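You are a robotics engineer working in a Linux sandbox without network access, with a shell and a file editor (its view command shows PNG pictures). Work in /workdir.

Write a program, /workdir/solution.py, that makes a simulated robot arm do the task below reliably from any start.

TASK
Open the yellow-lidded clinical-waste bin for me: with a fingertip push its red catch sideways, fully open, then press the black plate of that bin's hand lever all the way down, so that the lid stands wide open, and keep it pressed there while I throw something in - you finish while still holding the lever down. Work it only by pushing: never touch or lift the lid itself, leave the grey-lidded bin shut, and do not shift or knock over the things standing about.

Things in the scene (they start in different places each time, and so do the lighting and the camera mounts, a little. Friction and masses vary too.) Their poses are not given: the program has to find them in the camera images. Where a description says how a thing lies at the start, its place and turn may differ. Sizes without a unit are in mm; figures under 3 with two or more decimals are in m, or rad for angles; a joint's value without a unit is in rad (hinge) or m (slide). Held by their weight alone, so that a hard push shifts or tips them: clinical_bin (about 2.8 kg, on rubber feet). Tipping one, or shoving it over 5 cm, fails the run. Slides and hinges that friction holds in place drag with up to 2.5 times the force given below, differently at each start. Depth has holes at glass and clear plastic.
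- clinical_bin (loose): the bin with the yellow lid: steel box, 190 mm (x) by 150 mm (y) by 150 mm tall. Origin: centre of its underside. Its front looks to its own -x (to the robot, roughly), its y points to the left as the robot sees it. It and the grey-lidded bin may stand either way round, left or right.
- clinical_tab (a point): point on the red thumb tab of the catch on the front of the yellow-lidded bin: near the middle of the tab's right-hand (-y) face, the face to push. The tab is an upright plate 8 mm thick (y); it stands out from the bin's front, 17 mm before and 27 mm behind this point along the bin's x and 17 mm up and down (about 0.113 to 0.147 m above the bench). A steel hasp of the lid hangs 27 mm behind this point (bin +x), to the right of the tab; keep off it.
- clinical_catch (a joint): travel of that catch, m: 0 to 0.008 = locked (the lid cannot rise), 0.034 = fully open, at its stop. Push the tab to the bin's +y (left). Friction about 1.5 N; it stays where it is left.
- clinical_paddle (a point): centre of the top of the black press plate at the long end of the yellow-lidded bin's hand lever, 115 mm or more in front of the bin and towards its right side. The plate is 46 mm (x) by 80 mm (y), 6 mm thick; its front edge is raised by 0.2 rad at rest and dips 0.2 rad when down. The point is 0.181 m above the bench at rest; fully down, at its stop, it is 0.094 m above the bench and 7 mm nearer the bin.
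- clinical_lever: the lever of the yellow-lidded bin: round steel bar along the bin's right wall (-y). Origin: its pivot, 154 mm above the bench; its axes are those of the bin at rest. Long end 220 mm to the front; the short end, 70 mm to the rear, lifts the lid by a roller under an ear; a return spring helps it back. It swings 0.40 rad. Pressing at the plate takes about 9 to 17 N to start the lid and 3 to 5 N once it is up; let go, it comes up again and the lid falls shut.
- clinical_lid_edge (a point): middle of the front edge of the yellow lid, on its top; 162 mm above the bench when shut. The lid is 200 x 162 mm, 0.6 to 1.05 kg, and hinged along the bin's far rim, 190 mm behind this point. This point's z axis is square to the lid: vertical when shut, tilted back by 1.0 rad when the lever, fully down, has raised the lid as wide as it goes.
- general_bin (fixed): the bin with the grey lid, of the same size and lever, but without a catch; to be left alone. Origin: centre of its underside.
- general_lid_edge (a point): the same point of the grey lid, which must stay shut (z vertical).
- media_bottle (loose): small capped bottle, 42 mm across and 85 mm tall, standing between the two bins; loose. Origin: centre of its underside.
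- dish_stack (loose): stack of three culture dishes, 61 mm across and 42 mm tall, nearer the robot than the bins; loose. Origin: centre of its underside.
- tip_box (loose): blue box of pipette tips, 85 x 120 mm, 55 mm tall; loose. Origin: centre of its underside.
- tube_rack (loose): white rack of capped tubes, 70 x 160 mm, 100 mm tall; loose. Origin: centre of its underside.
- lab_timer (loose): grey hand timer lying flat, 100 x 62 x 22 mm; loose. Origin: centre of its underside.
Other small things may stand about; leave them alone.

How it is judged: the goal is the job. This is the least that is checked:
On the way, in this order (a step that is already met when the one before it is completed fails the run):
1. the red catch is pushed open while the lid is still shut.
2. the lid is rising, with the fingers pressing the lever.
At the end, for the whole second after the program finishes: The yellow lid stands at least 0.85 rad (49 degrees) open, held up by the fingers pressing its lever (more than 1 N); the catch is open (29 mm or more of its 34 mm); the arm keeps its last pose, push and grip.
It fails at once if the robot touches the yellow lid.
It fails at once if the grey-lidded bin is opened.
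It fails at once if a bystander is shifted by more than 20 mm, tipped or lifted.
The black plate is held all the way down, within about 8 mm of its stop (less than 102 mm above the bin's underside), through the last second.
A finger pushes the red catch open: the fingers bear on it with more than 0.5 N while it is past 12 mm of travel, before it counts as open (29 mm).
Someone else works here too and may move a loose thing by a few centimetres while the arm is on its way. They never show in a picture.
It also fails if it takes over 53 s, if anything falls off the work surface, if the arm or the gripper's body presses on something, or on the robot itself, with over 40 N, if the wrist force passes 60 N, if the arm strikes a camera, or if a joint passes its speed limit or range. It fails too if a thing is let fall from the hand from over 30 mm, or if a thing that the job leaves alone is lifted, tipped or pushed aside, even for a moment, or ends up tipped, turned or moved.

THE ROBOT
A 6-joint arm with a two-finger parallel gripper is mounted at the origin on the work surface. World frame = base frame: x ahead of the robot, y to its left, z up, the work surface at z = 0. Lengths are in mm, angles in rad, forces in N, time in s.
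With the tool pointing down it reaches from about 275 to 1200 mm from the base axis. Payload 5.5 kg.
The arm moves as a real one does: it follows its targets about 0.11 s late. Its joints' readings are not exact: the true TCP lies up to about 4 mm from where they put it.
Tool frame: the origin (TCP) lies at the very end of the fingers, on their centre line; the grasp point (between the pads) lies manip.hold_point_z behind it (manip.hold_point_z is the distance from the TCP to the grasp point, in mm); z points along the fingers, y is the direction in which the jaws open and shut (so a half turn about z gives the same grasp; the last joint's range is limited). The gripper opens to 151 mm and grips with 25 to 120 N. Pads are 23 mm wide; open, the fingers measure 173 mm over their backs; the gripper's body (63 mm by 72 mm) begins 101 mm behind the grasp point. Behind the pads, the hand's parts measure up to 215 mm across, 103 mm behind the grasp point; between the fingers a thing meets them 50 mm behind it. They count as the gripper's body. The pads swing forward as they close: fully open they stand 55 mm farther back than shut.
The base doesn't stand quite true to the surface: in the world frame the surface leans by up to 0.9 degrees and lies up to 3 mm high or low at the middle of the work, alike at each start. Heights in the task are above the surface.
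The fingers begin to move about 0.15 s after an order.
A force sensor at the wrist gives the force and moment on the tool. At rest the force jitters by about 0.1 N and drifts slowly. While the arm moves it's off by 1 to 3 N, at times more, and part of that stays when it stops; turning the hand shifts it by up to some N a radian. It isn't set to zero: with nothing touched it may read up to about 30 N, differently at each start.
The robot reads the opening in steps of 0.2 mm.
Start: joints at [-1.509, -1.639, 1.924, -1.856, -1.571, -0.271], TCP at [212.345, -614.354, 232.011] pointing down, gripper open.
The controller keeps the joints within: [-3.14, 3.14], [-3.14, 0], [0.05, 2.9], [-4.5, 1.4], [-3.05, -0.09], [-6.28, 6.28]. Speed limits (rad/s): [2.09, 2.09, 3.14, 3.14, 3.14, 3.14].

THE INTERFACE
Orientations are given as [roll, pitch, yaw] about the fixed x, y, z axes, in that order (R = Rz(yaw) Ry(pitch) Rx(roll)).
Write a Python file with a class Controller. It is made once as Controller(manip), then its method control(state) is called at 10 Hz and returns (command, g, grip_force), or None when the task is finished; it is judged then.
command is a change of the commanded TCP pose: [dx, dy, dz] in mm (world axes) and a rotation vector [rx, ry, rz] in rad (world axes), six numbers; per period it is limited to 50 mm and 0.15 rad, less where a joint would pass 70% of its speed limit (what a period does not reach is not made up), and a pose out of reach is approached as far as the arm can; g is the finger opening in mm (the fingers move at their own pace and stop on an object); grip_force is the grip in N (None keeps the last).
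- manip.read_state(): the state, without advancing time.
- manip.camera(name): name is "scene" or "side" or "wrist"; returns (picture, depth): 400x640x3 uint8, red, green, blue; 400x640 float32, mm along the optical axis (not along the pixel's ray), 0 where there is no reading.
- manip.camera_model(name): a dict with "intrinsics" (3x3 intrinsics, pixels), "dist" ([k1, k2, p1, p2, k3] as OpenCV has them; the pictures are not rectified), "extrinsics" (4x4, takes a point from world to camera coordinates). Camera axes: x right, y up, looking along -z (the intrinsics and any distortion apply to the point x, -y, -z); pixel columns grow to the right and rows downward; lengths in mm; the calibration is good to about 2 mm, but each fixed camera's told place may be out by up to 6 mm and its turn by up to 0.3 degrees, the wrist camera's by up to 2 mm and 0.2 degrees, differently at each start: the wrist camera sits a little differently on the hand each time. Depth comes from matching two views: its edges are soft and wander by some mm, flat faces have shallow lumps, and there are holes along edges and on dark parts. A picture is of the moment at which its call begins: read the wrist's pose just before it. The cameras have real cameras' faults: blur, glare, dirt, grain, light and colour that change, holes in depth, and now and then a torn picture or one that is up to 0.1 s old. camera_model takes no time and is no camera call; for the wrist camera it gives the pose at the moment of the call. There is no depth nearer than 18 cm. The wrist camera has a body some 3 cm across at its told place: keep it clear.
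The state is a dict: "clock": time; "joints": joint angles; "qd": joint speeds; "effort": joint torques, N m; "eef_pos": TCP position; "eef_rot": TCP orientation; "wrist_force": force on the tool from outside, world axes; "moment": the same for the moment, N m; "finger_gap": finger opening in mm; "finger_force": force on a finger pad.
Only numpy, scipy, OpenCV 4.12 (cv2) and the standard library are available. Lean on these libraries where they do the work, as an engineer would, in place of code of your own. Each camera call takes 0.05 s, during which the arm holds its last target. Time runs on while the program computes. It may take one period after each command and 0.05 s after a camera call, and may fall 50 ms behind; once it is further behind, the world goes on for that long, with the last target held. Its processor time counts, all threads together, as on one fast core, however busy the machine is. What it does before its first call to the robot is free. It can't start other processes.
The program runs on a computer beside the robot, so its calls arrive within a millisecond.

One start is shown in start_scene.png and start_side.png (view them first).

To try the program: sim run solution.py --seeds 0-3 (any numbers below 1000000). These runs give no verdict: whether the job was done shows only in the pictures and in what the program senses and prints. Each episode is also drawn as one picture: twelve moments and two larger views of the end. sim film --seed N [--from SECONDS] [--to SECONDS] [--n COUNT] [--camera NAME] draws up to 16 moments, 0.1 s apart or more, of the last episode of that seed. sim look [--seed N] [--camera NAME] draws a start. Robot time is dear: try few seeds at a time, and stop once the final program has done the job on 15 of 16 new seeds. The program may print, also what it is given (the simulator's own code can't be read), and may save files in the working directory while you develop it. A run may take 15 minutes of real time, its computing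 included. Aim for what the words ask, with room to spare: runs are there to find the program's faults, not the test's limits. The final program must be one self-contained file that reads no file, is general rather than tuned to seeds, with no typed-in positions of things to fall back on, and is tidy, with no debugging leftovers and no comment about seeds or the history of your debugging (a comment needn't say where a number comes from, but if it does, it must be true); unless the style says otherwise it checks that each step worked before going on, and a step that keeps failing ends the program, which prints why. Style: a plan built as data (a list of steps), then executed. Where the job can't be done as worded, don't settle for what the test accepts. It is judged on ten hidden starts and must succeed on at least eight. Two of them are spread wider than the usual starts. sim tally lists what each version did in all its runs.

View /workdir/start_scene.png

View /workdir/start_side.png

```bash
cd /workdir; ls -la; sim --help; sim run --help; sim look --help; sim film --help; nproc; python3 -c "import numpy,scipy,cv2;print(numpy.__version__,scipy.__version__,cv2.__version__)"; python3 -c "import matplotlib"
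```

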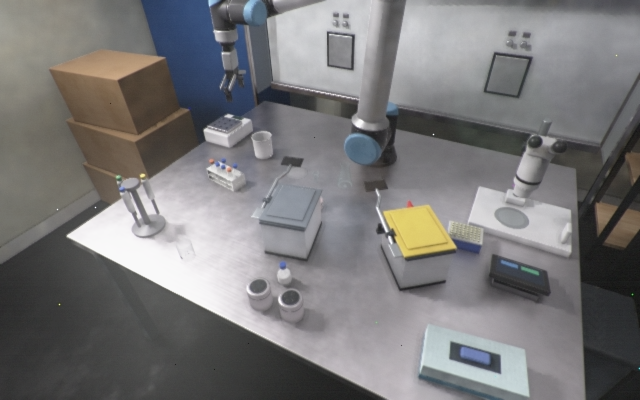

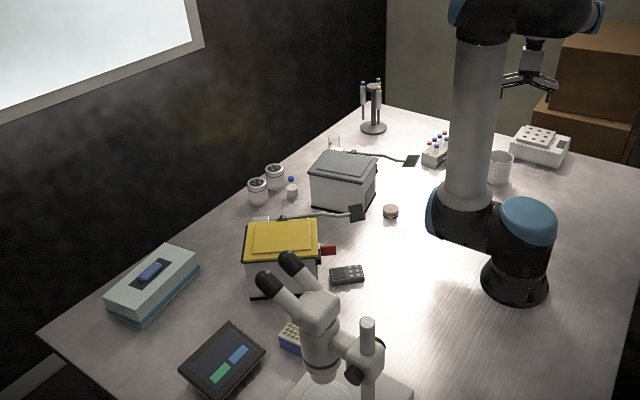

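```text
total 628
drwxr-xr-x  3 agent agent   4096 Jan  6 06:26 .
drwxr-xr-x 23 root  root    4096 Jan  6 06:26 ..
drwxr-xr-x  2 agent agent   4096 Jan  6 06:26 pics
-rw-r--r--  1 agent agent 308565 Jan  1  1970 start_scene.png
-rw-r--r--  1 agent agent 317305 Jan  1  1970 start_side.png
usage: sim [-h] {run,look,film,tally} ...

positional arguments:
  {run,look,film,tally}

options:
  -h, --help            show this help message and exit
usage: sim run [-h] [--seeds SEEDS] [--film] program

positional arguments:
  program

options:
  -h, --help     show this help message and exit
  --seeds SEEDS
  --film
usage: sim look [-h] [--seed SEED] [--camera CAMERA]

options:
  -h, --help       show this help message and exit
  --seed SEED
  --camera CAMERA
usage: sim film [-h] [--seed SEED] [--from START] [--to STOP] [--n N]
                [--camera CAMERA]

options:
  -h, --help       show this help message and exit
  --seed SEED
  --from START
  --to STOP
  --n N
  --camera CAMERA
4
2.3.5 1.16.1 4.12.0
Traceback (most recent call last):
  File "<string>", line 1, in <module>
    import matplotlib
ModuleNotFoundError: No module named 'matplotlib'
```

```bash
cd /workdir; for s in 1 2 3; do sim look --seed $s; done; sim look --seed 1 --camera wrist; ls pics; sim tally
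```

```text
picture: /workdir/pics/look_1.png
picture: /workdir/pics/look_2.png
picture: /workdir/pics/look_3.png
picture: /workdir/pics/look_4.png
look_1.png
look_2.png
look_3.png
look_4.png
no runs yet
```

View /workdir/pics/look_1.png

View /workdir/pics/look_2.png

View /workdir/pics/look_3.png

View /workdir/pics/look_4.png

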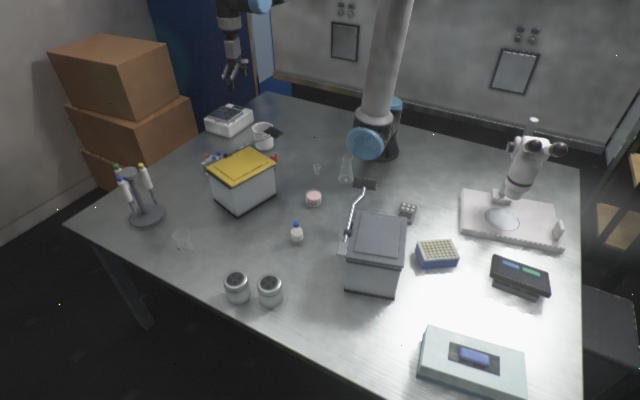

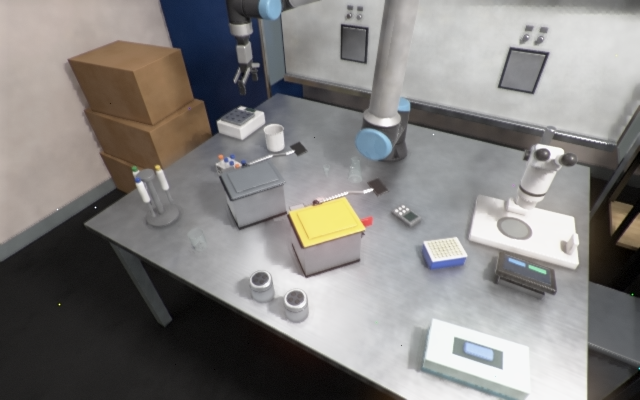

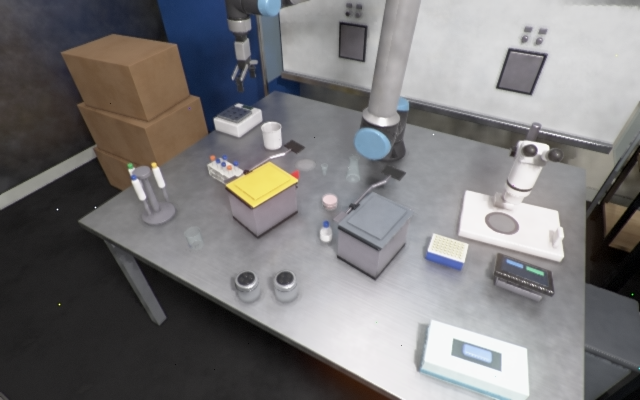

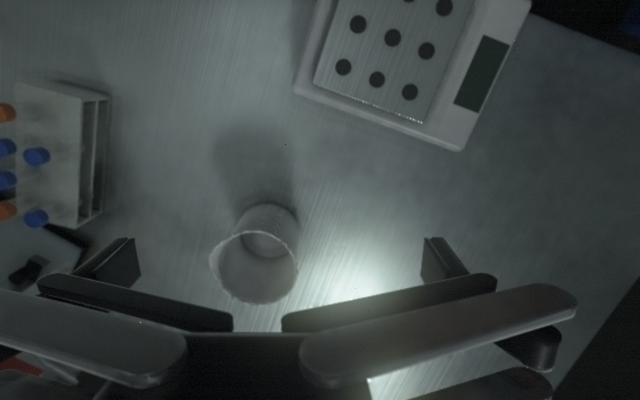

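```bash
cd /workdir; mkdir -p data; cat > probe0.py <<'E'
import numpy as np, pickle, time
class Controller:
    def __init__(s, m):
        s.m=m; s.k=0
        print([a for a in dir(m) if not a.startswith('_')], m.hold_point_z)
    def control(s, st):
        s.k+=1
        if s.k==1:
            print(st)
            for c in ('scene','side','wrist'):
                print(c, s.m.camera_model(c))
        if s.k<25: return [0]*6, 0, 40
        print(st)
        d={}
        for c in ('scene','side','wrist'):
            d[c]=(s.m.read_state(),s.m.camera_model(c),)+tuple(s.m.camera(c))
        print(d['wrist'][1])
        pickle.dump(d,open('/workdir/data/p0_%d.pkl'%int(time.time()*10%1e6),'wb'))
        return None
E
sim run probe0.py --seeds 1; ls data
```

```text
seed 1: ran (3.85 s)
  peaks (forces smoothed over 0.04 s; joint_speed as a share of its limit): {'wrist_N': 0.24, 'joint_speed': 0.0}
  printed:
    ['Unreachable', 'camera', 'camera_model', 'hold_point_z', 'read_state'] 18.0
    {'clock': 0.0, 'joints': array([-1.50899486, -1.63868687,  1.92420516, -1.85631929, -1.57079106,
           -0.27098612]), 'qd': array([-0.000881  ,  0.00040606, -0.00159835, -0.00030043,  0.00206705,
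            0.00201498]), 'effort': array([ 4.22354005e-01, -3.99796857e+01, -4.72553778e+01, -4.57489824e+00,
            8.03504249e-02,  2.94493910e-02]), 'eef_pos': array([ 212.35157149, -614.35803695,  232.00151518]), 'eef_rot': array([-3.14158883e+00, -5.90891960e-06, -1.23800874e+00]), 'wrist_force': array([ 0.6069084 , -4.22141498, -1.86920546]), 'moment': array([0.0157679 , 0.00234702, 0.00931802]), 'finger_force': 0.0, 'finger_gap': 150.809}
    scene {'intrinsics': array([[362.4       ,   0.        , 322.30833333],
           [  0.        , 361.93333333, 199.475     ],
           [  0.        ,   0.        ,   1.        ]]), 'dist': array([-5.412e-02,  6.110e-02, -9.800e-04, -9.000e-05, -2.060e-02]), 'extrinsics': array([[-4.72028176e-01,  8.81417624e-01,  1.70988979e-02,
             2.62546115e+02],
           [-5.64881799e-01, -3.17289893e-01,  7.61732024e-01,
             2.30368424e+02],
           [ 6.76829339e-01,  3.49900122e-01,  6.47666543e-01,
            -1.70439084e+03],
           [ 0.00000000e+00,  0.00000000e+00,  0.00000000e+00,
             1.00000000e+00]])}
    side {'intrinsics': array([[489.2,   0. , 350.7],
           [  0. , 489.2, 183.2],
           [  0. ,   0. ,   1. ]]), 'dist': array([0.0271, 0.    , 0.    , 0.    , 0.    ]), 'extrinsics': array([[-8.32502982e-01, -5.53949317e-01, -8.88479713e-03,
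             4.68046358e+02],
           [ 3.11029404e-01, -4.80581707e-01,  8.19940201e-01,
            -2.85879049e+02],
           [-4.58475185e-01,  6.79839229e-01,  5.72380230e-01,
            -1.42133148e+03],
           [ 0.00000000e+00,  0.00000000e+00,  0.00000000e+00,
             1.00000000e+00]])}
    wrist {'intrinsics': array([[357.35555556,   0.        , 319.5       ],
           [  0.        , 359.76666667, 199.5       ],
           [  0.        ,   0.        ,   1.        ]]), 'dist': array([-0.06538,  0.06   ,  0.     ,  0.     ,  0.     ]), 'extrinsics': array([[-9.45552558e-01, -3.25469427e-01,  1.12394785e-04,
            -1.95384994e+01],
           [ 3.06729648e-01, -8.91225202e-01, -3.34117586e-01,
            -5.45593038e+02],
           [ 1.08845229e-01, -3.15891263e-01,  9.42531393e-01,
            -6.76815261e+02],
           [ 0.00000000e+00,  0.00000000e+00,  0.00000000e+00,
             1.00000000e+00]])}
    {'clock': 2.4, 'joints': array([-1.50902188, -1.63868094,  1.92420383, -1.85633297, -1.57081571,
           -0.27102816]), 'qd': array([-3.28512414e-04,  9.68263848e-04,  8.74746445e-04,  5.85286928e-05,
            1.38344083e-03, -4.94029429e-04]), 'effort': array([ 4.19517548e-01, -4.00451447e+01, -4.72139768e+01, -4.58185515e+00,
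            2.07046086e-02, -2.36400178e-02]), 'eef_pos': array([ 212.32553485, -614.37089131,  232.00033925]), 'eef_rot': array([ 3.14157029e+00, -8.07228268e-06, -1.23799373e+00]), 'wrist_force': array([ 0.36366374, -4.17703431, -1.63298212]), 'moment': array([ 0.01038293, -0.00175738,  0.00565497]), 'finger_force': 0.0, 'finger_gap': -0.0}
    {'intrinsics': array([[357.35555556,   0.        , 319.5       ],
           [  0.        , 359.76666667, 199.5       ],
           [  0.        ,   0.        ,   1.        ]]), 'dist': array([-0.06538,  0.06   ,  0.     ,  0.     ,  0.     ]), 'extrinsics': array([[-9.45552768e-01, -3.25468817e-01,  1.13268889e-04,
            -1.95388543e+01],
           [ 3.06728786e-01, -8.91225466e-01, -3.34117673e-01,
            -5.45592967e+02],
           [ 1.08845832e-01, -3.15891148e-01,  9.42531362e-01,
            -6.76815300e+02],
           [ 0.00000000e+00,  0.00000000e+00,  0.00000000e+00,
             1.00000000e+00]])}
seed 1 drawn, picture: /workdir/pics/film_1_1.png
1 run
p0_168694.pkl
```

```bash
cd /workdir; cat > util.py <<'E'
import numpy as np, cv2, pickle
from scipy.spatial.transform import Rotation as Rot
def cloud(model, depth):
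    h,w=depth.shape
    uv=np.stack(np.meshgrid(np.arange(w),np.arange(h)),-1).reshape(-1,1,2).astype(np.float32)
    n=cv2.undistortPoints(uv,model['intrinsics'],model['dist']).reshape(h,w,2)
    pc=np.dstack([n[...,0]*depth,-n[...,1]*depth,-depth])
    T=np.linalg.inv(model['extrinsics'])
    return pc@T[:3,:3].T+T[:3,3]
E
cat > a.py <<'E'
from util import *
import glob
d=pickle.load(open(glob.glob('data/p0*')[0],'rb'))
rows=[]
for c,(st,m,im,dp) in d.items():
    P=cloud(m,dp)
    T=np.linalg.inv(m['extrinsics']); print(c,T[:3,3])
    z=cv2.applyColorMap(np.clip((P[...,2]+20)/300*255,0,255).astype(np.uint8),cv2.COLORMAP_TURBO); z[dp==0]=0
    rows.append(np.hstack([im[...,::-1],z]))
    y=(im[...,0]>im[...,2]*1.8)&(im[...,1]>im[...,2]*1.6)&(dp>0)&(im[...,0]>80)&(abs(P[...,2]-160)<30)
    if y.any(): print(np.median(P[y],0))
E_=np.eye(4);E_[:3,:3]=Rot.from_euler('xyz',st['eef_rot']).as_matrix();E_[:3,3]=st['eef_pos']
print(np.round(np.linalg.inv(E_)@T,3))
cv2.imwrite('pics/a.png',np.vstack(rows))
E
python3 a.py
```

View /workdir/pics/a.png

```text
scene [1407.64181729  438.04736107  923.90866518]
[ 591.32489053 -326.16439829  158.38701128]
side [-173.07843386 1088.16261496 1052.10426019]
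[ 554.69489787 -317.79801138  163.33318003]
wrist [ 222.54257522 -706.40559627  455.62960675]
[[-1.00000e-03  9.43000e-01  3.34000e-01  9.03320e+01]
 [ 1.00000e+00  1.00000e-03  0.00000e+00  2.04560e+01]
 [-0.00000e+00  3.34000e-01 -9.43000e-01 -2.23611e+02]
 [ 0.00000e+00  0.00000e+00  0.00000e+00  1.00000e+00]]
```

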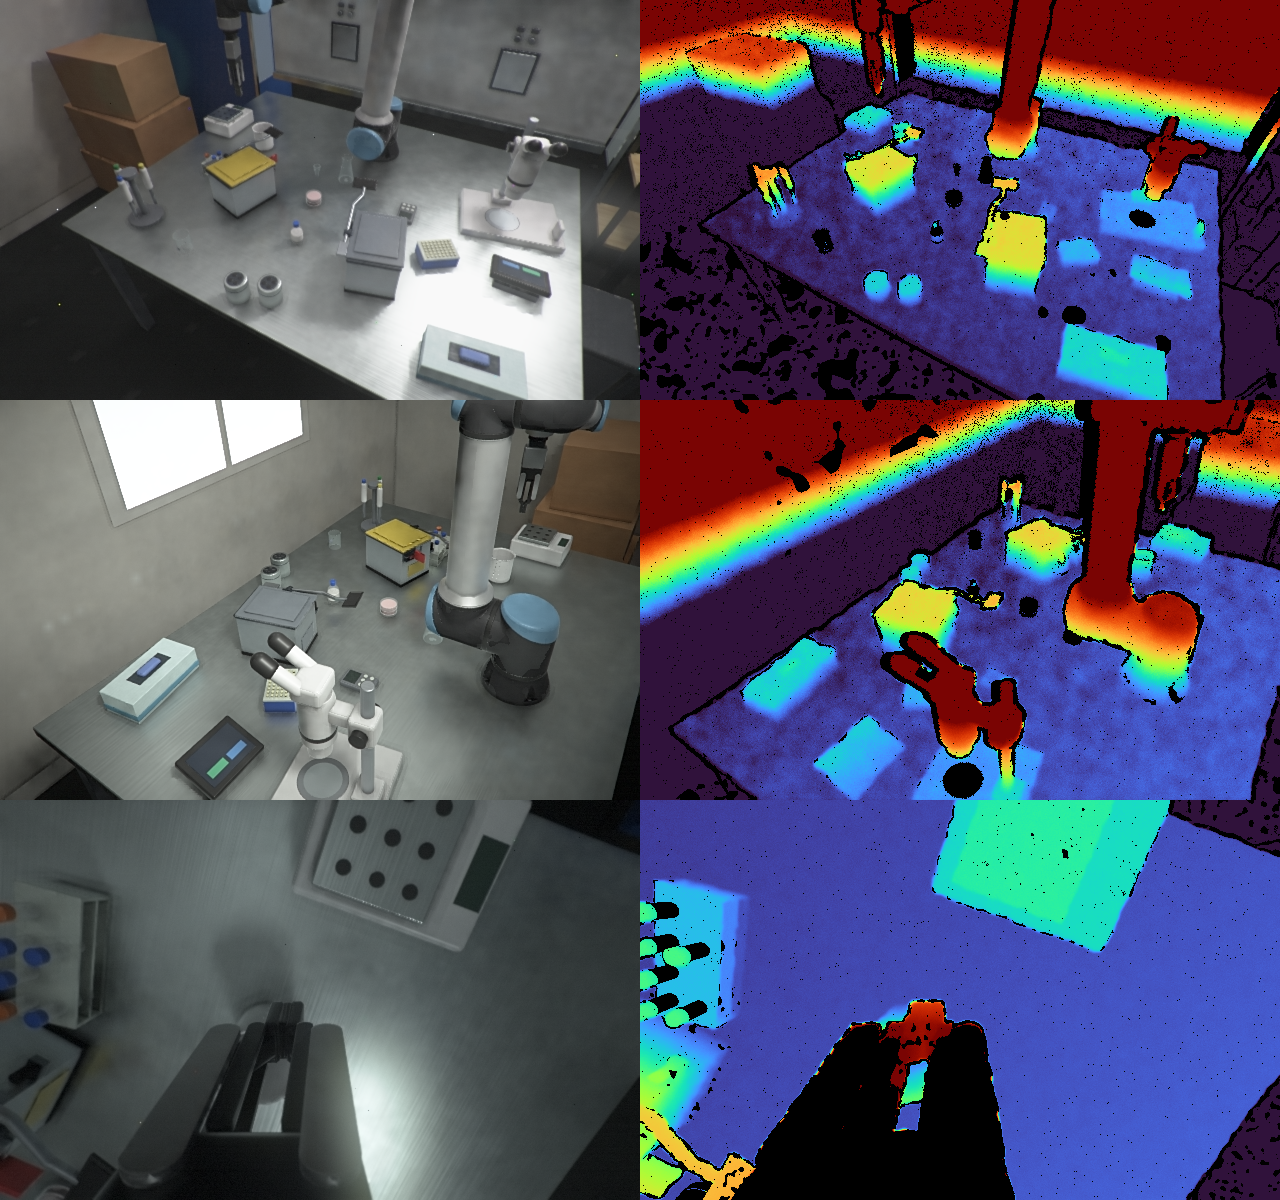

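```bash
cd /workdir; cat > probe1.py <<'E'
import numpy as np, pickle, time, cv2
from scipy.spatial.transform import Rotation as Rot
def cloud(model, depth):
    h,w=depth.shape
    uv=np.stack(np.meshgrid(np.arange(w),np.arange(h)),-1).reshape(-1,1,2).astype(np.float32)
    n=cv2.undistortPoints(uv,model['intrinsics'],model['dist']).reshape(h,w,2)
    pc=np.dstack([n[...,0]*depth,-n[...,1]*depth,-depth])
    T=np.linalg.inv(model['extrinsics'])
    return pc@T[:3,:3].T+T[:3,3]
class Controller:
    def __init__(s, m):
        s.m=m; s.g=151; s.gen=s.run(); s.d=[]
    def control(s, st):
        s.st=st
        c=next(s.gen,None)
        return None if c is None else (c,s.g,40)
    def snap(s,c):
        r=(c,s.m.read_state(),s.m.camera_model(c))+tuple(s.m.camera(c)); s.d.append(r); return r
    def move(s,p,R,v=300):
        p0,R0=s.p.copy(),s.R
        rv=(R*R0.inv()).as_rotvec()
        n=int(max(np.linalg.norm(p-p0)/v*15,np.linalg.norm(rv)/0.1*1.5,4))+1
        for i in range(1,n+1):
            u=i/n;u=u*u*(3-2*u)
            q=p0+u*(p-p0);Q=Rot.from_rotvec(u*rv)*R0
            c=np.r_[q-s.p,(Q*s.R.inv()).as_rotvec()]
            s.p,s.R=q,Q
            yield c
        for i in range(4): yield np.zeros(6)
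        print(np.round(s.st['eef_pos']-p,2),np.round(s.st['joints'],2),np.round(s.st['wrist_force'],1))
    def run(s):
        s.p=s.st['eef_pos'].copy(); s.R=Rot.from_euler('xyz',s.st['eef_rot'])
        _,_,m,im,dp=s.snap('scene'); s.snap('side')
        P=cloud(m,dp); hsv=cv2.cvtColor(im,cv2.COLOR_RGB2HSV)
        y=(hsv[...,0]>17)&(hsv[...,0]<36)&(hsv[...,1]>100)&(dp>0)&(abs(P[...,2]-160)<25)
        n,l,stt,_=cv2.connectedComponentsWithStats(y.astype(np.uint8))
        y=l==1+np.argmax(stt[1:,4])
        c,(a,b),ang=cv2.minAreaRect(P[y][:,:2].astype(np.float32))
        yaw=np.radians(ang)+(np.pi/2 if b>a else 0)
        if np.cos(yaw-np.arctan2(c[1],c[0]))<0: yaw-=np.pi
        print('bin',c,a,b,yaw)
        B=Rot.from_euler('z',yaw); o=np.r_[c,0]
        def ori(t,sp=0): return B*Rot.from_euler('y',-t)*Rot.from_euler('z',sp)*Rot.from_euler('x',np.pi)
        yield from s.move(s.p+[0,0,110],s.R)
        for p,t,g in [((-110,0,330),0,151),((-110,0,260),0,151),((-190,0,230),0.4,151),((-140,0,230),0.25,0),((-220,-50,240),0,0)]:
            s.g=g
            yield from s.move(o+B.apply(p),ori(t))
            if g==0:
                for i in range(10): yield np.zeros(6)
            s.snap('wrist')
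        s.snap('side');s.snap('scene')
        pickle.dump((o,yaw,s.d),open('/workdir/data/p1_%d_%d.pkl'%tuple(c),'wb'))
E
sim run probe1.py --seeds 1-2; ls data
```

```text
seed 1: ran (10.95 s)
  peaks (forces smoothed over 0.04 s; joint_speed as a share of its limit): {'wrist_N': 2.57, 'joint_speed': 0.46}
  printed:
    bin (571.4586181640625, -335.40924072265625) 164.10276794433594 213.51422119140625 -0.2297233435238537
    [0.   0.01 0.02] [-1.51 -1.67  1.76 -1.66 -1.57 -0.27] [ 0.5 -4.1 -1.8]
    [0.01 0.02 0.06] [-0.91 -1.83  1.91 -1.65 -1.57 -0.68] [ 1.5 -2.1 -1.9]
    [-0.01  0.02 -0.01] [-0.91 -1.82  2.02 -1.78 -1.57 -0.68] [ 1.3 -2.3 -1.9]
    [-0.03 -0.02  0.02] [-1.35 -2.24  2.39 -1.9  -1.21 -1.09] [ 0.7 -2.  -1. ]
    [0.01 0.03 0.  ] [-1.1  -2.03  2.26 -1.97 -1.38 -0.85] [ 1.  -1.9 -1.5]
    [ 0.03  0.01 -0.  ] [-1.14 -1.96  2.15 -1.76 -1.57 -0.91] [ 1.9 -2.2 -1.8]
seed 2: ran (13.15 s)
  peaks (forces smoothed over 0.04 s; joint_speed as a share of its limit): {'wrist_N': 2.59, 'joint_speed': 0.31}
  printed:
    bin (692.7654418945312, 55.35859680175781) 173.79421997070312 204.7002716064453 -0.6869970908591378
    [-0.02 -0.04  0.03] [-1.51 -1.67  1.76 -1.66 -1.57 -0.27] [-0.1 -1.7 -6.2]
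    [-0.01 -0.04  0.03] [-0.08 -1.72  1.82 -1.67 -1.57  0.61] [-0.2 -1.3 -6. ]
    [-0.02 -0.02  0.02] [-0.08 -1.7   1.93 -1.8  -1.57  0.61] [-0.3 -1.3 -6.3]
    [-0.04  0.01  0.01] [ 0.22 -1.86  2.22 -2.18 -1.88  0.87] [-0.2 -1.3 -6. ]
    [ 0.01 -0.08  0.  ] [ 0.06 -1.8   2.12 -2.08 -1.74  0.74] [-0.4 -1.2 -6.3]
    [ 0.01 -0.02  0.04] [-0.04 -1.89  2.11 -1.79 -1.57  0.65] [ 0.3 -1.1 -6.3]
seed 1 drawn, picture: /workdir/pics/film_3_1.png
seed 2 drawn, picture: /workdir/pics/film_3_2.png
2 run
p0_168694.pkl
p1_571_-335.pkl
p1_692_55.pkl
```

```bash
cd /workdir; cat > a.py <<'E'
from util import *
import glob
for k,f in enumerate(sorted(glob.glob('data/p1*'))):
    o,yaw,d=pickle.load(open(f,'rb'))
    rows=[]
    for c,st,m,im,dp in d:
        if c!='wrist': continue
        P=cloud(m,dp)
        z=cv2.applyColorMap(np.clip((P[...,2]-60)/140*255,0,255).astype(np.uint8),cv2.COLORMAP_TURBO); z[dp==0]=0
        rows.append(np.hstack([im[...,::-1],z]))
    cv2.imwrite('pics/a%d.png'%k,np.vstack(rows))
E
python3 a.py
```

View /workdir/pics/a0.png

View /workdir/pics/a1.png

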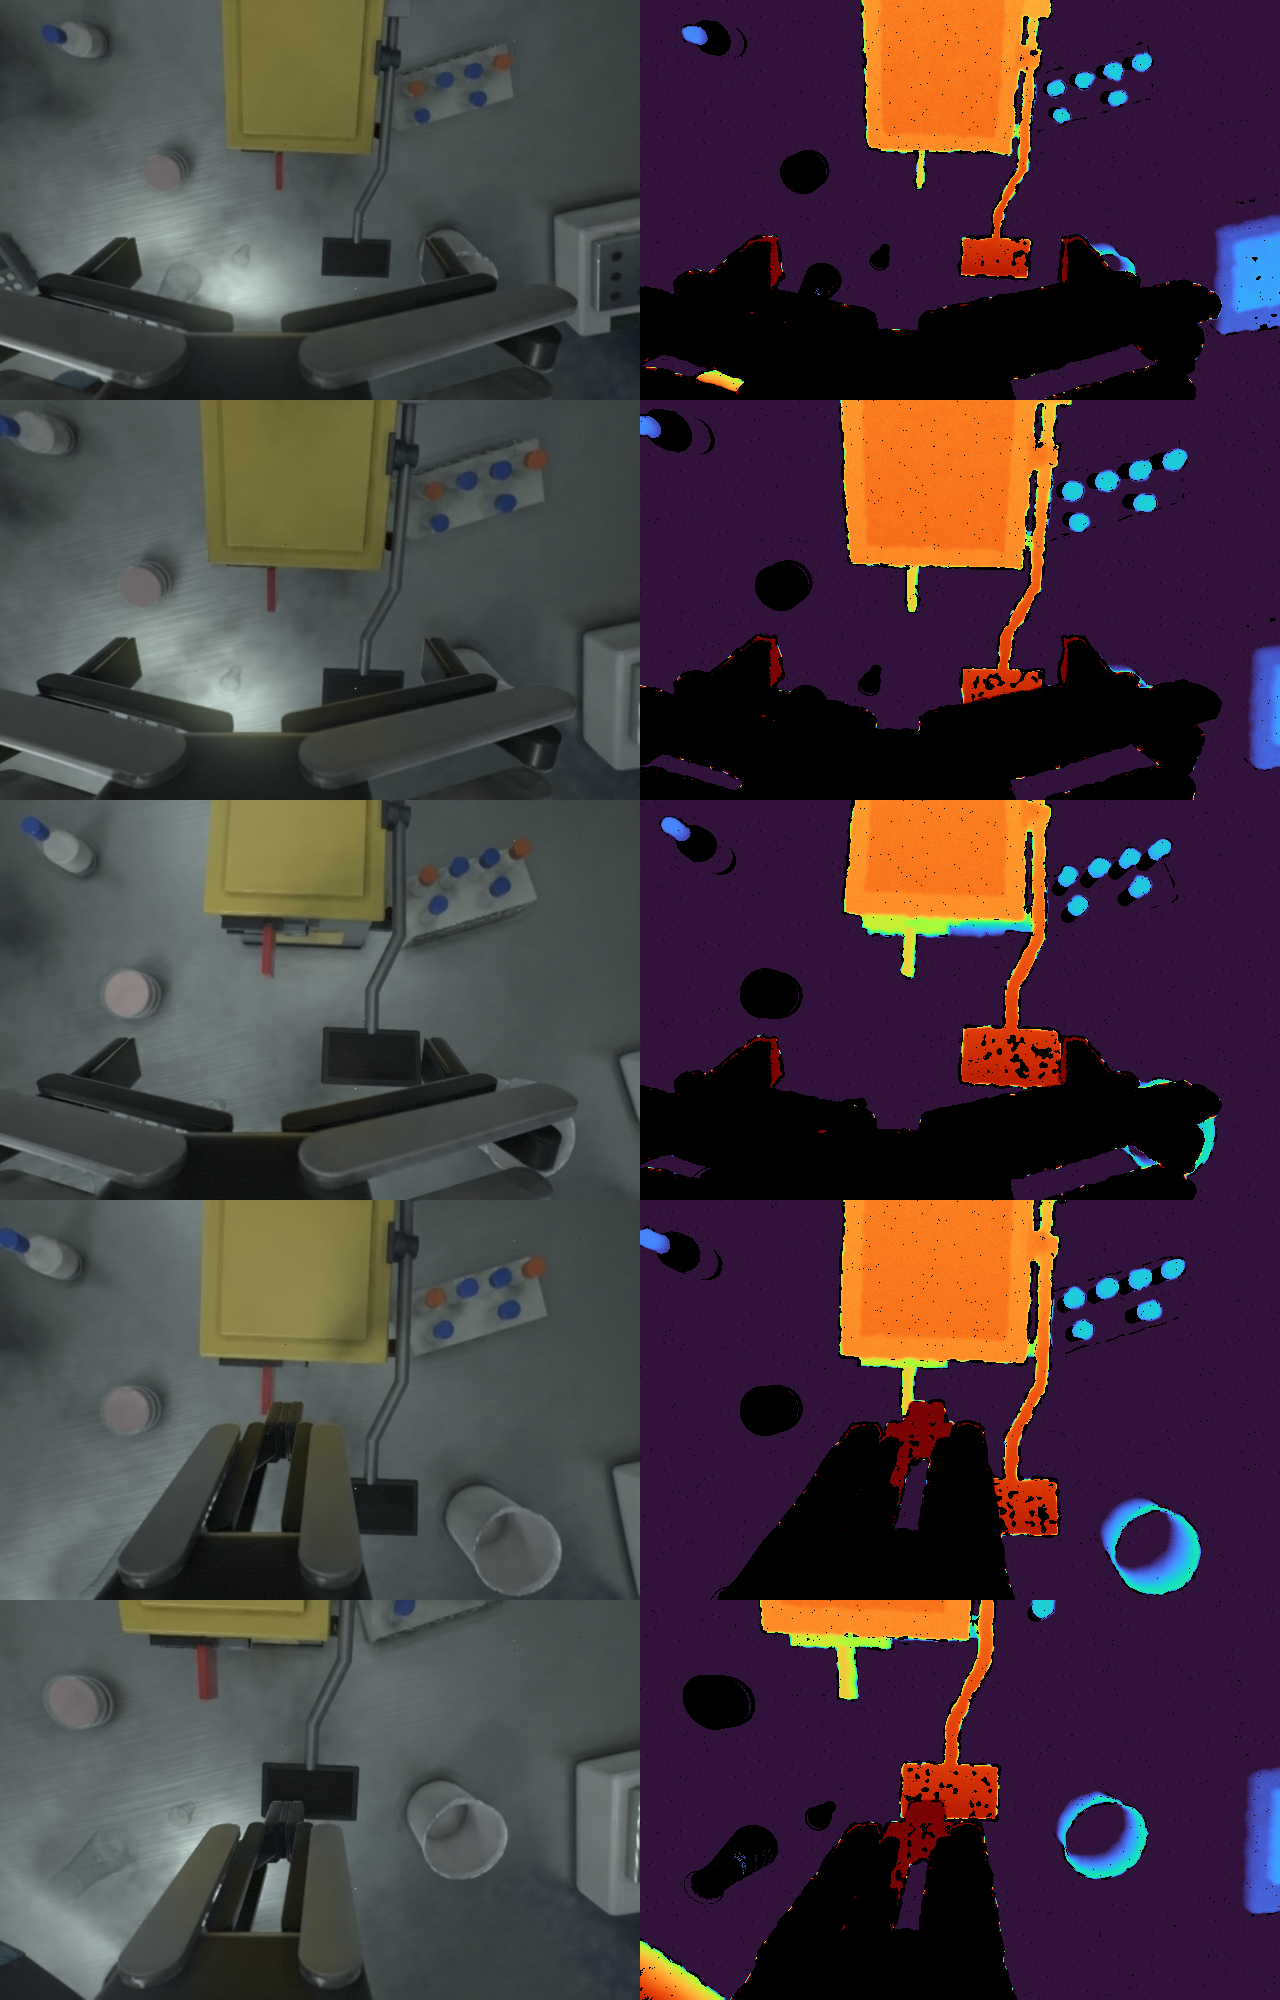

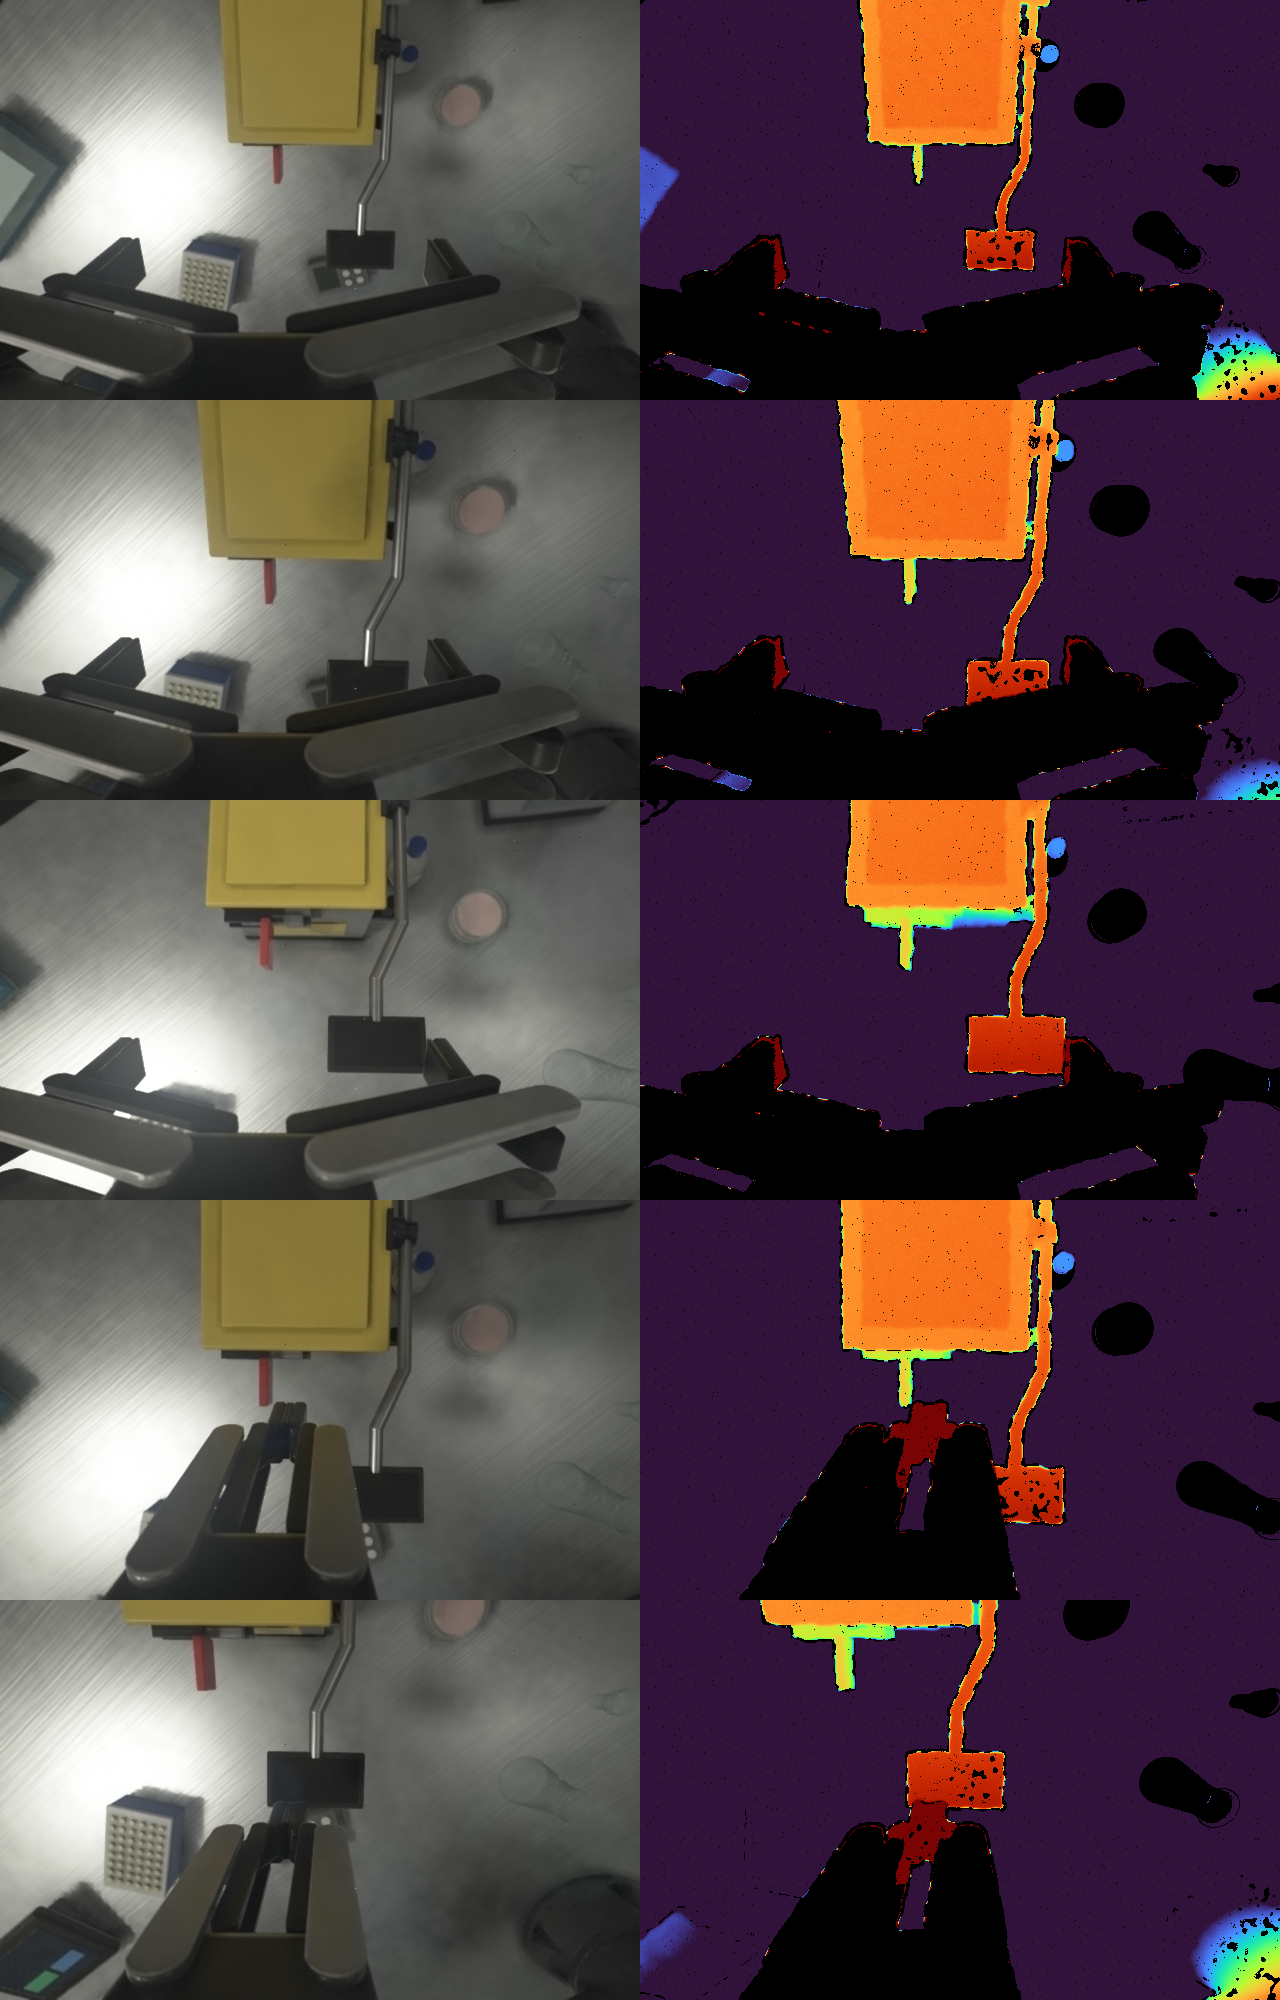

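```bash
cd /workdir; cat > a.py <<'E'
from util import *
import glob
np.set_printoptions(precision=1,suppress=True)
out=[]
for k,f in enumerate(sorted(glob.glob('data/p1*'))):
    o,yaw,d=pickle.load(open(f,'rb'))
    B=Rot.from_euler('z',yaw).as_matrix()
    rows=[]
    for c,st,m,im,dp in d:
        if c!='wrist': continue
        P=(cloud(m,dp)-o)@B
        hsv=cv2.cvtColor(im,cv2.COLOR_RGB2HSV)
        y=(hsv[...,0]>17)&(hsv[...,0]<36)&(hsv[...,1]>100)&(dp>0)&(abs(P[...,2]-160)<15)
        r=((hsv[...,0]<8)|(hsv[...,0]>170))&(hsv[...,1]>110)&(dp>0)&(abs(P[...,2]-135)<25)
        b=(dp>0)&(abs(P[...,2]-180)<15)&(P[...,0]<-185)&(P[...,0]>-260)&(abs(P[...,1]+60)<60)
        print(k,'lid',np.percentile(P[y],[0.5,20,50,99.5],axis=0).T.tolist().__len__(), np.percentile(P[y],[0.5,20,50,99.5],axis=0).T.ravel(), np.median(hsv[y],0))
        print('   tab',np.percentile(P[r],[2,50,98],axis=0).T.ravel(),np.median(hsv[r],0))
        print('   pad',np.percentile(P[b],[2,50,98],axis=0).T.ravel(),np.median(hsv[b],0))
        v=(dp>0)&(P[...,2]>100)&(P[...,2]<200)
        img=np.zeros((400,260,3),np.uint8)
        rr=np.round(120-P[v][:,0]).astype(int);cc=np.round(130-P[v][:,1]).astype(int)
        ok=(rr>=0)&(rr<400)&(cc>=0)&(cc<260)
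        img[rr[ok],cc[ok]]=np.clip(im[v][ok][:,::-1]*1.5+20,0,255)
        img[20::50,:,2]=200; img[:,30::50,2]=200
        rows.append(img)
        T=np.eye(4);T[:3,:3]=Rot.from_euler('xyz',st['eef_rot']).as_matrix();T[:3,3]=st['eef_pos']
        Q=(cloud(m,dp)-T[:3,3])@T[:3,:3]
        if st['finger_gap']<2:
            g=(dp>0)&(Q[...,2]<5)&(abs(Q[...,1])<50)&(abs(Q[...,0])<40)
            for z0 in range(-60,5,8):
                h=g&(Q[...,2]>z0)&(Q[...,2]<=z0+8)
                if h.sum()>10: print('      fing',z0,np.percentile(Q[h][:,:2],[2,50,98],axis=0).T.ravel())
    out.append(np.hstack(rows))
cv2.imwrite('pics/a.png',cv2.resize(np.vstack(out),None,fx=1.4,fy=1.4))
E
python3 a.py
```

View /workdir/pics/a.png

View /workdir/pics/film_3_1.png

```text
0 lid 3 [-99.2 -65.  -18.8  47.8 -79.1 -47.4  -1.6  77.4 156.9 163.4 166.3 169.4] [ 27. 130. 117.]
   tab [-141.4 -125.3 -113.    25.5   27.3   29.2  136.9  148.2  150.3] [179. 113.  85.]
   pad [-246.4 -220.5 -194.3  -98.3  -60.4  -24.4  171.3  184.5  189.5] [98. 32. 29.]
0 lid 3 [-99.1 -67.1 -25.2  35.6 -78.8 -47.3  -1.6  77.7 158.  163.5 166.7 169.5] [ 27. 130. 114.]
   tab [-141.3 -124.6 -108.5   25.8   27.4   28.9  145.2  148.7  150.3] [179. 115.  80.]
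   pad [-227.4 -210.3 -189.2  -96.   -57.8  -24.6  169.7  182.7  189. ] [98. 31. 30.]
0 lid 3 [-101.6  -81.7  -50.9    3.8  -76.4  -46.4   -0.8   78.3  159.5  162.2
  165.7  168.4] [ 27. 122. 140.]
   tab [-148.2 -127.7 -110.9   23.7   27.7   33.6  131.7  147.2  149.3] [  0. 127. 114.]
   pad [-243.5 -221.7 -191.6  -98.2  -59.   -23.9  171.4  183.8  188.7] [90. 21. 31.]
0 lid 3 [-99.6 -73.3 -34.6  28.8 -77.4 -46.5  -1.1  77.6 159.7 162.9 166.1 168.9] [ 27. 118. 137.]
   tab [-146.4 -130.  -111.4   25.5   27.8   31.2  145.7  148.4  155.6] [179. 123. 110.]
   pad [-244.4 -218.1 -188.5 -100.7  -74.2  -52.1  170.4  183.6  189.1] [90. 34. 27.]
      fing -60 [-15.1   9.9  17.  -32.4 -11.5  26. ]
      fing -52 [-15.8   4.5  13.4 -23.7  -9.6  15.3]
      fing -44 [-11.5   5.8  11.8 -19.6  -2.6  11.3]
      fing -36 [-19.6  10.1  11.6 -27.5  -1.2  12.9]
      fing -28 [-22.5  10.3  11.3 -27.3  -0.7  10.4]
      fing -20 [-23.   10.4  11.2 -15.1  -0.5  10.9]
      fing -12 [-25.4  10.2  11.1 -15.3  -0.8  13.3]
      fing -4 [-38.9   7.5   9.5 -21.7  -2.9  10.4]
0 lid 3 [-102.7  -95.5  -88.4  -77.4  -77.4  -49.3   -4.8   80.3  152.5  162.6
  163.5  169.2] [ 27. 130. 131.]
   tab [-147.8 -127.6 -109.    24.2   27.4   33.4  140.6  148.4  150.2] [  0. 130. 103.]
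   pad [-242.1 -217.  -190.5  -99.6  -66.6  -23.7  171.9  183.6  189.3] [95. 27. 25.]
      fing -60 [-17.1   9.5  17.1 -31.7 -11.3  27.4]
      fing -52 [-14.2   4.6  14.1 -33.2  -9.3  22.5]
      fing -44 [-14.4   5.1  11.9 -19.2  -3.3  12.8]
      fing -36 [-22.1  10.3  11.6 -35.1  -1.7  14.7]
      fing -28 [-16.6  10.4  11.7 -38.2  -0.9  13.5]
      fing -20 [-29.   10.5  11.4 -14.7  -0.4  10.3]
      fing -12 [-33.3  10.5  11.4 -15.5  -1.1  11.2]
      fing -4 [ -7.8   8.7   9.9 -21.   -2.1   9.6]
1 lid 3 [-91.9 -59.1 -15.8  47.6 -79.3 -48.   -1.8  77.3 152.1 164.2 167.4 170.4] [ 24. 147. 135.]
   tab [-123.7 -113.8 -104.3   27.5   29.3   31.7  144.7  148.2  150.2] [  2. 117. 114.]
   pad [-236.4 -210.6 -190.7 -103.8  -65.9  -30.1  171.8  185.   189.9] [40. 13. 34.]
1 lid 3 [-91.8 -61.1 -21.4  35.4 -79.1 -47.7  -1.8  77.2 155.8 164.1 167.4 170.2] [ 24. 146. 133.]
   tab [-135.5 -123.  -100.5   29.    30.1   31.4  143.8  148.9  150.4] [  1. 111. 120.]
   pad [-226.3 -206.7 -190.1 -103.8  -62.3  -29.3  173.1  184.3  189.3] [30. 14. 33.]
1 lid 3 [-93.1 -76.1 -48.1   3.1 -79.6 -47.4  -0.8  79.4 148.7 163.3 167.  169.8] [ 24. 148. 164.]
   tab [-140.6 -118.7 -102.6   26.6   29.6   34.3  130.7  147.7  149.5] [  1.  130.5 137. ]
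   pad [-233.4 -212.3 -190.8 -101.6  -65.6  -28.9  174.7  185.   189.6] [60.  7. 42.]
1 lid 3 [-92.7 -68.5 -31.7  28.4 -78.9 -47.3  -1.   78.9 151.8 163.5 167.1 169.8] [ 24. 151. 134.]
   tab [-138.9 -118.5 -100.9   27.2   30.1   34.7  138.   147.8  150. ] [  2. 126. 112.]
   pad [-234.5 -208.8 -189.  -105.1  -78.1  -53.   173.   184.7  189.7] [40. 13. 32.]
      fing -60 [-14.7  11.6  16.8 -30.8  -9.3  28.4]
      fing -52 [-15.3   4.1  13.5 -19.1  -6.9  23.7]
      fing -44 [-13.    4.4  11.7 -14.8  -0.7  14. ]
      fing -36 [-21.8   9.8  11.2 -19.4   0.6  28. ]
      fing -28 [-25.8  10.1  11.4 -34.9   0.7  16.3]
      fing -20 [-28.9  10.2  11.4 -25.9   1.   10.9]
      fing -12 [-36.    9.7  11.4 -10.6   0.7  25.9]
      fing -4 [-36.7   6.8   9.  -24.4   4.3  43.1]
1 lid 3 [-93.7 -90.4 -85.2 -76.8 -79.4 -48.1  -1.5  78.9 146.7 162.4 163.4 165.9] [ 24. 144. 141.]
   tab [-138.7 -118.9 -101.8   26.6   29.1   35.7  137.4  148.   150.1] [  2. 124. 118.]
   pad [-232.9 -210.1 -190.8 -104.   -66.7  -29.3  172.5  184.7  189.9] [45. 13. 37.]
      fing -60 [-14.8  10.7  16.3 -26.8  -9.3  29.3]
      fing -52 [-12.    4.   13.  -21.8  -7.2  21.1]
      fing -44 [-13.7   3.8  11.8 -16.7  -0.7  12.4]
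      fing -36 [-19.2   9.6  11.4 -20.    0.7  16.4]
      fing -28 [-26.4   9.8  11.3 -23.    0.4  13.5]
      fing -20 [-27.5  10.1  11.4 -20.4   0.7  10.6]
      fing -12 [-29.6   9.9  11.2 -22.1   0.3  10.5]
      fing -4 [-33.3   7.5   9.8 -19.6  -1.1  15.4]
```

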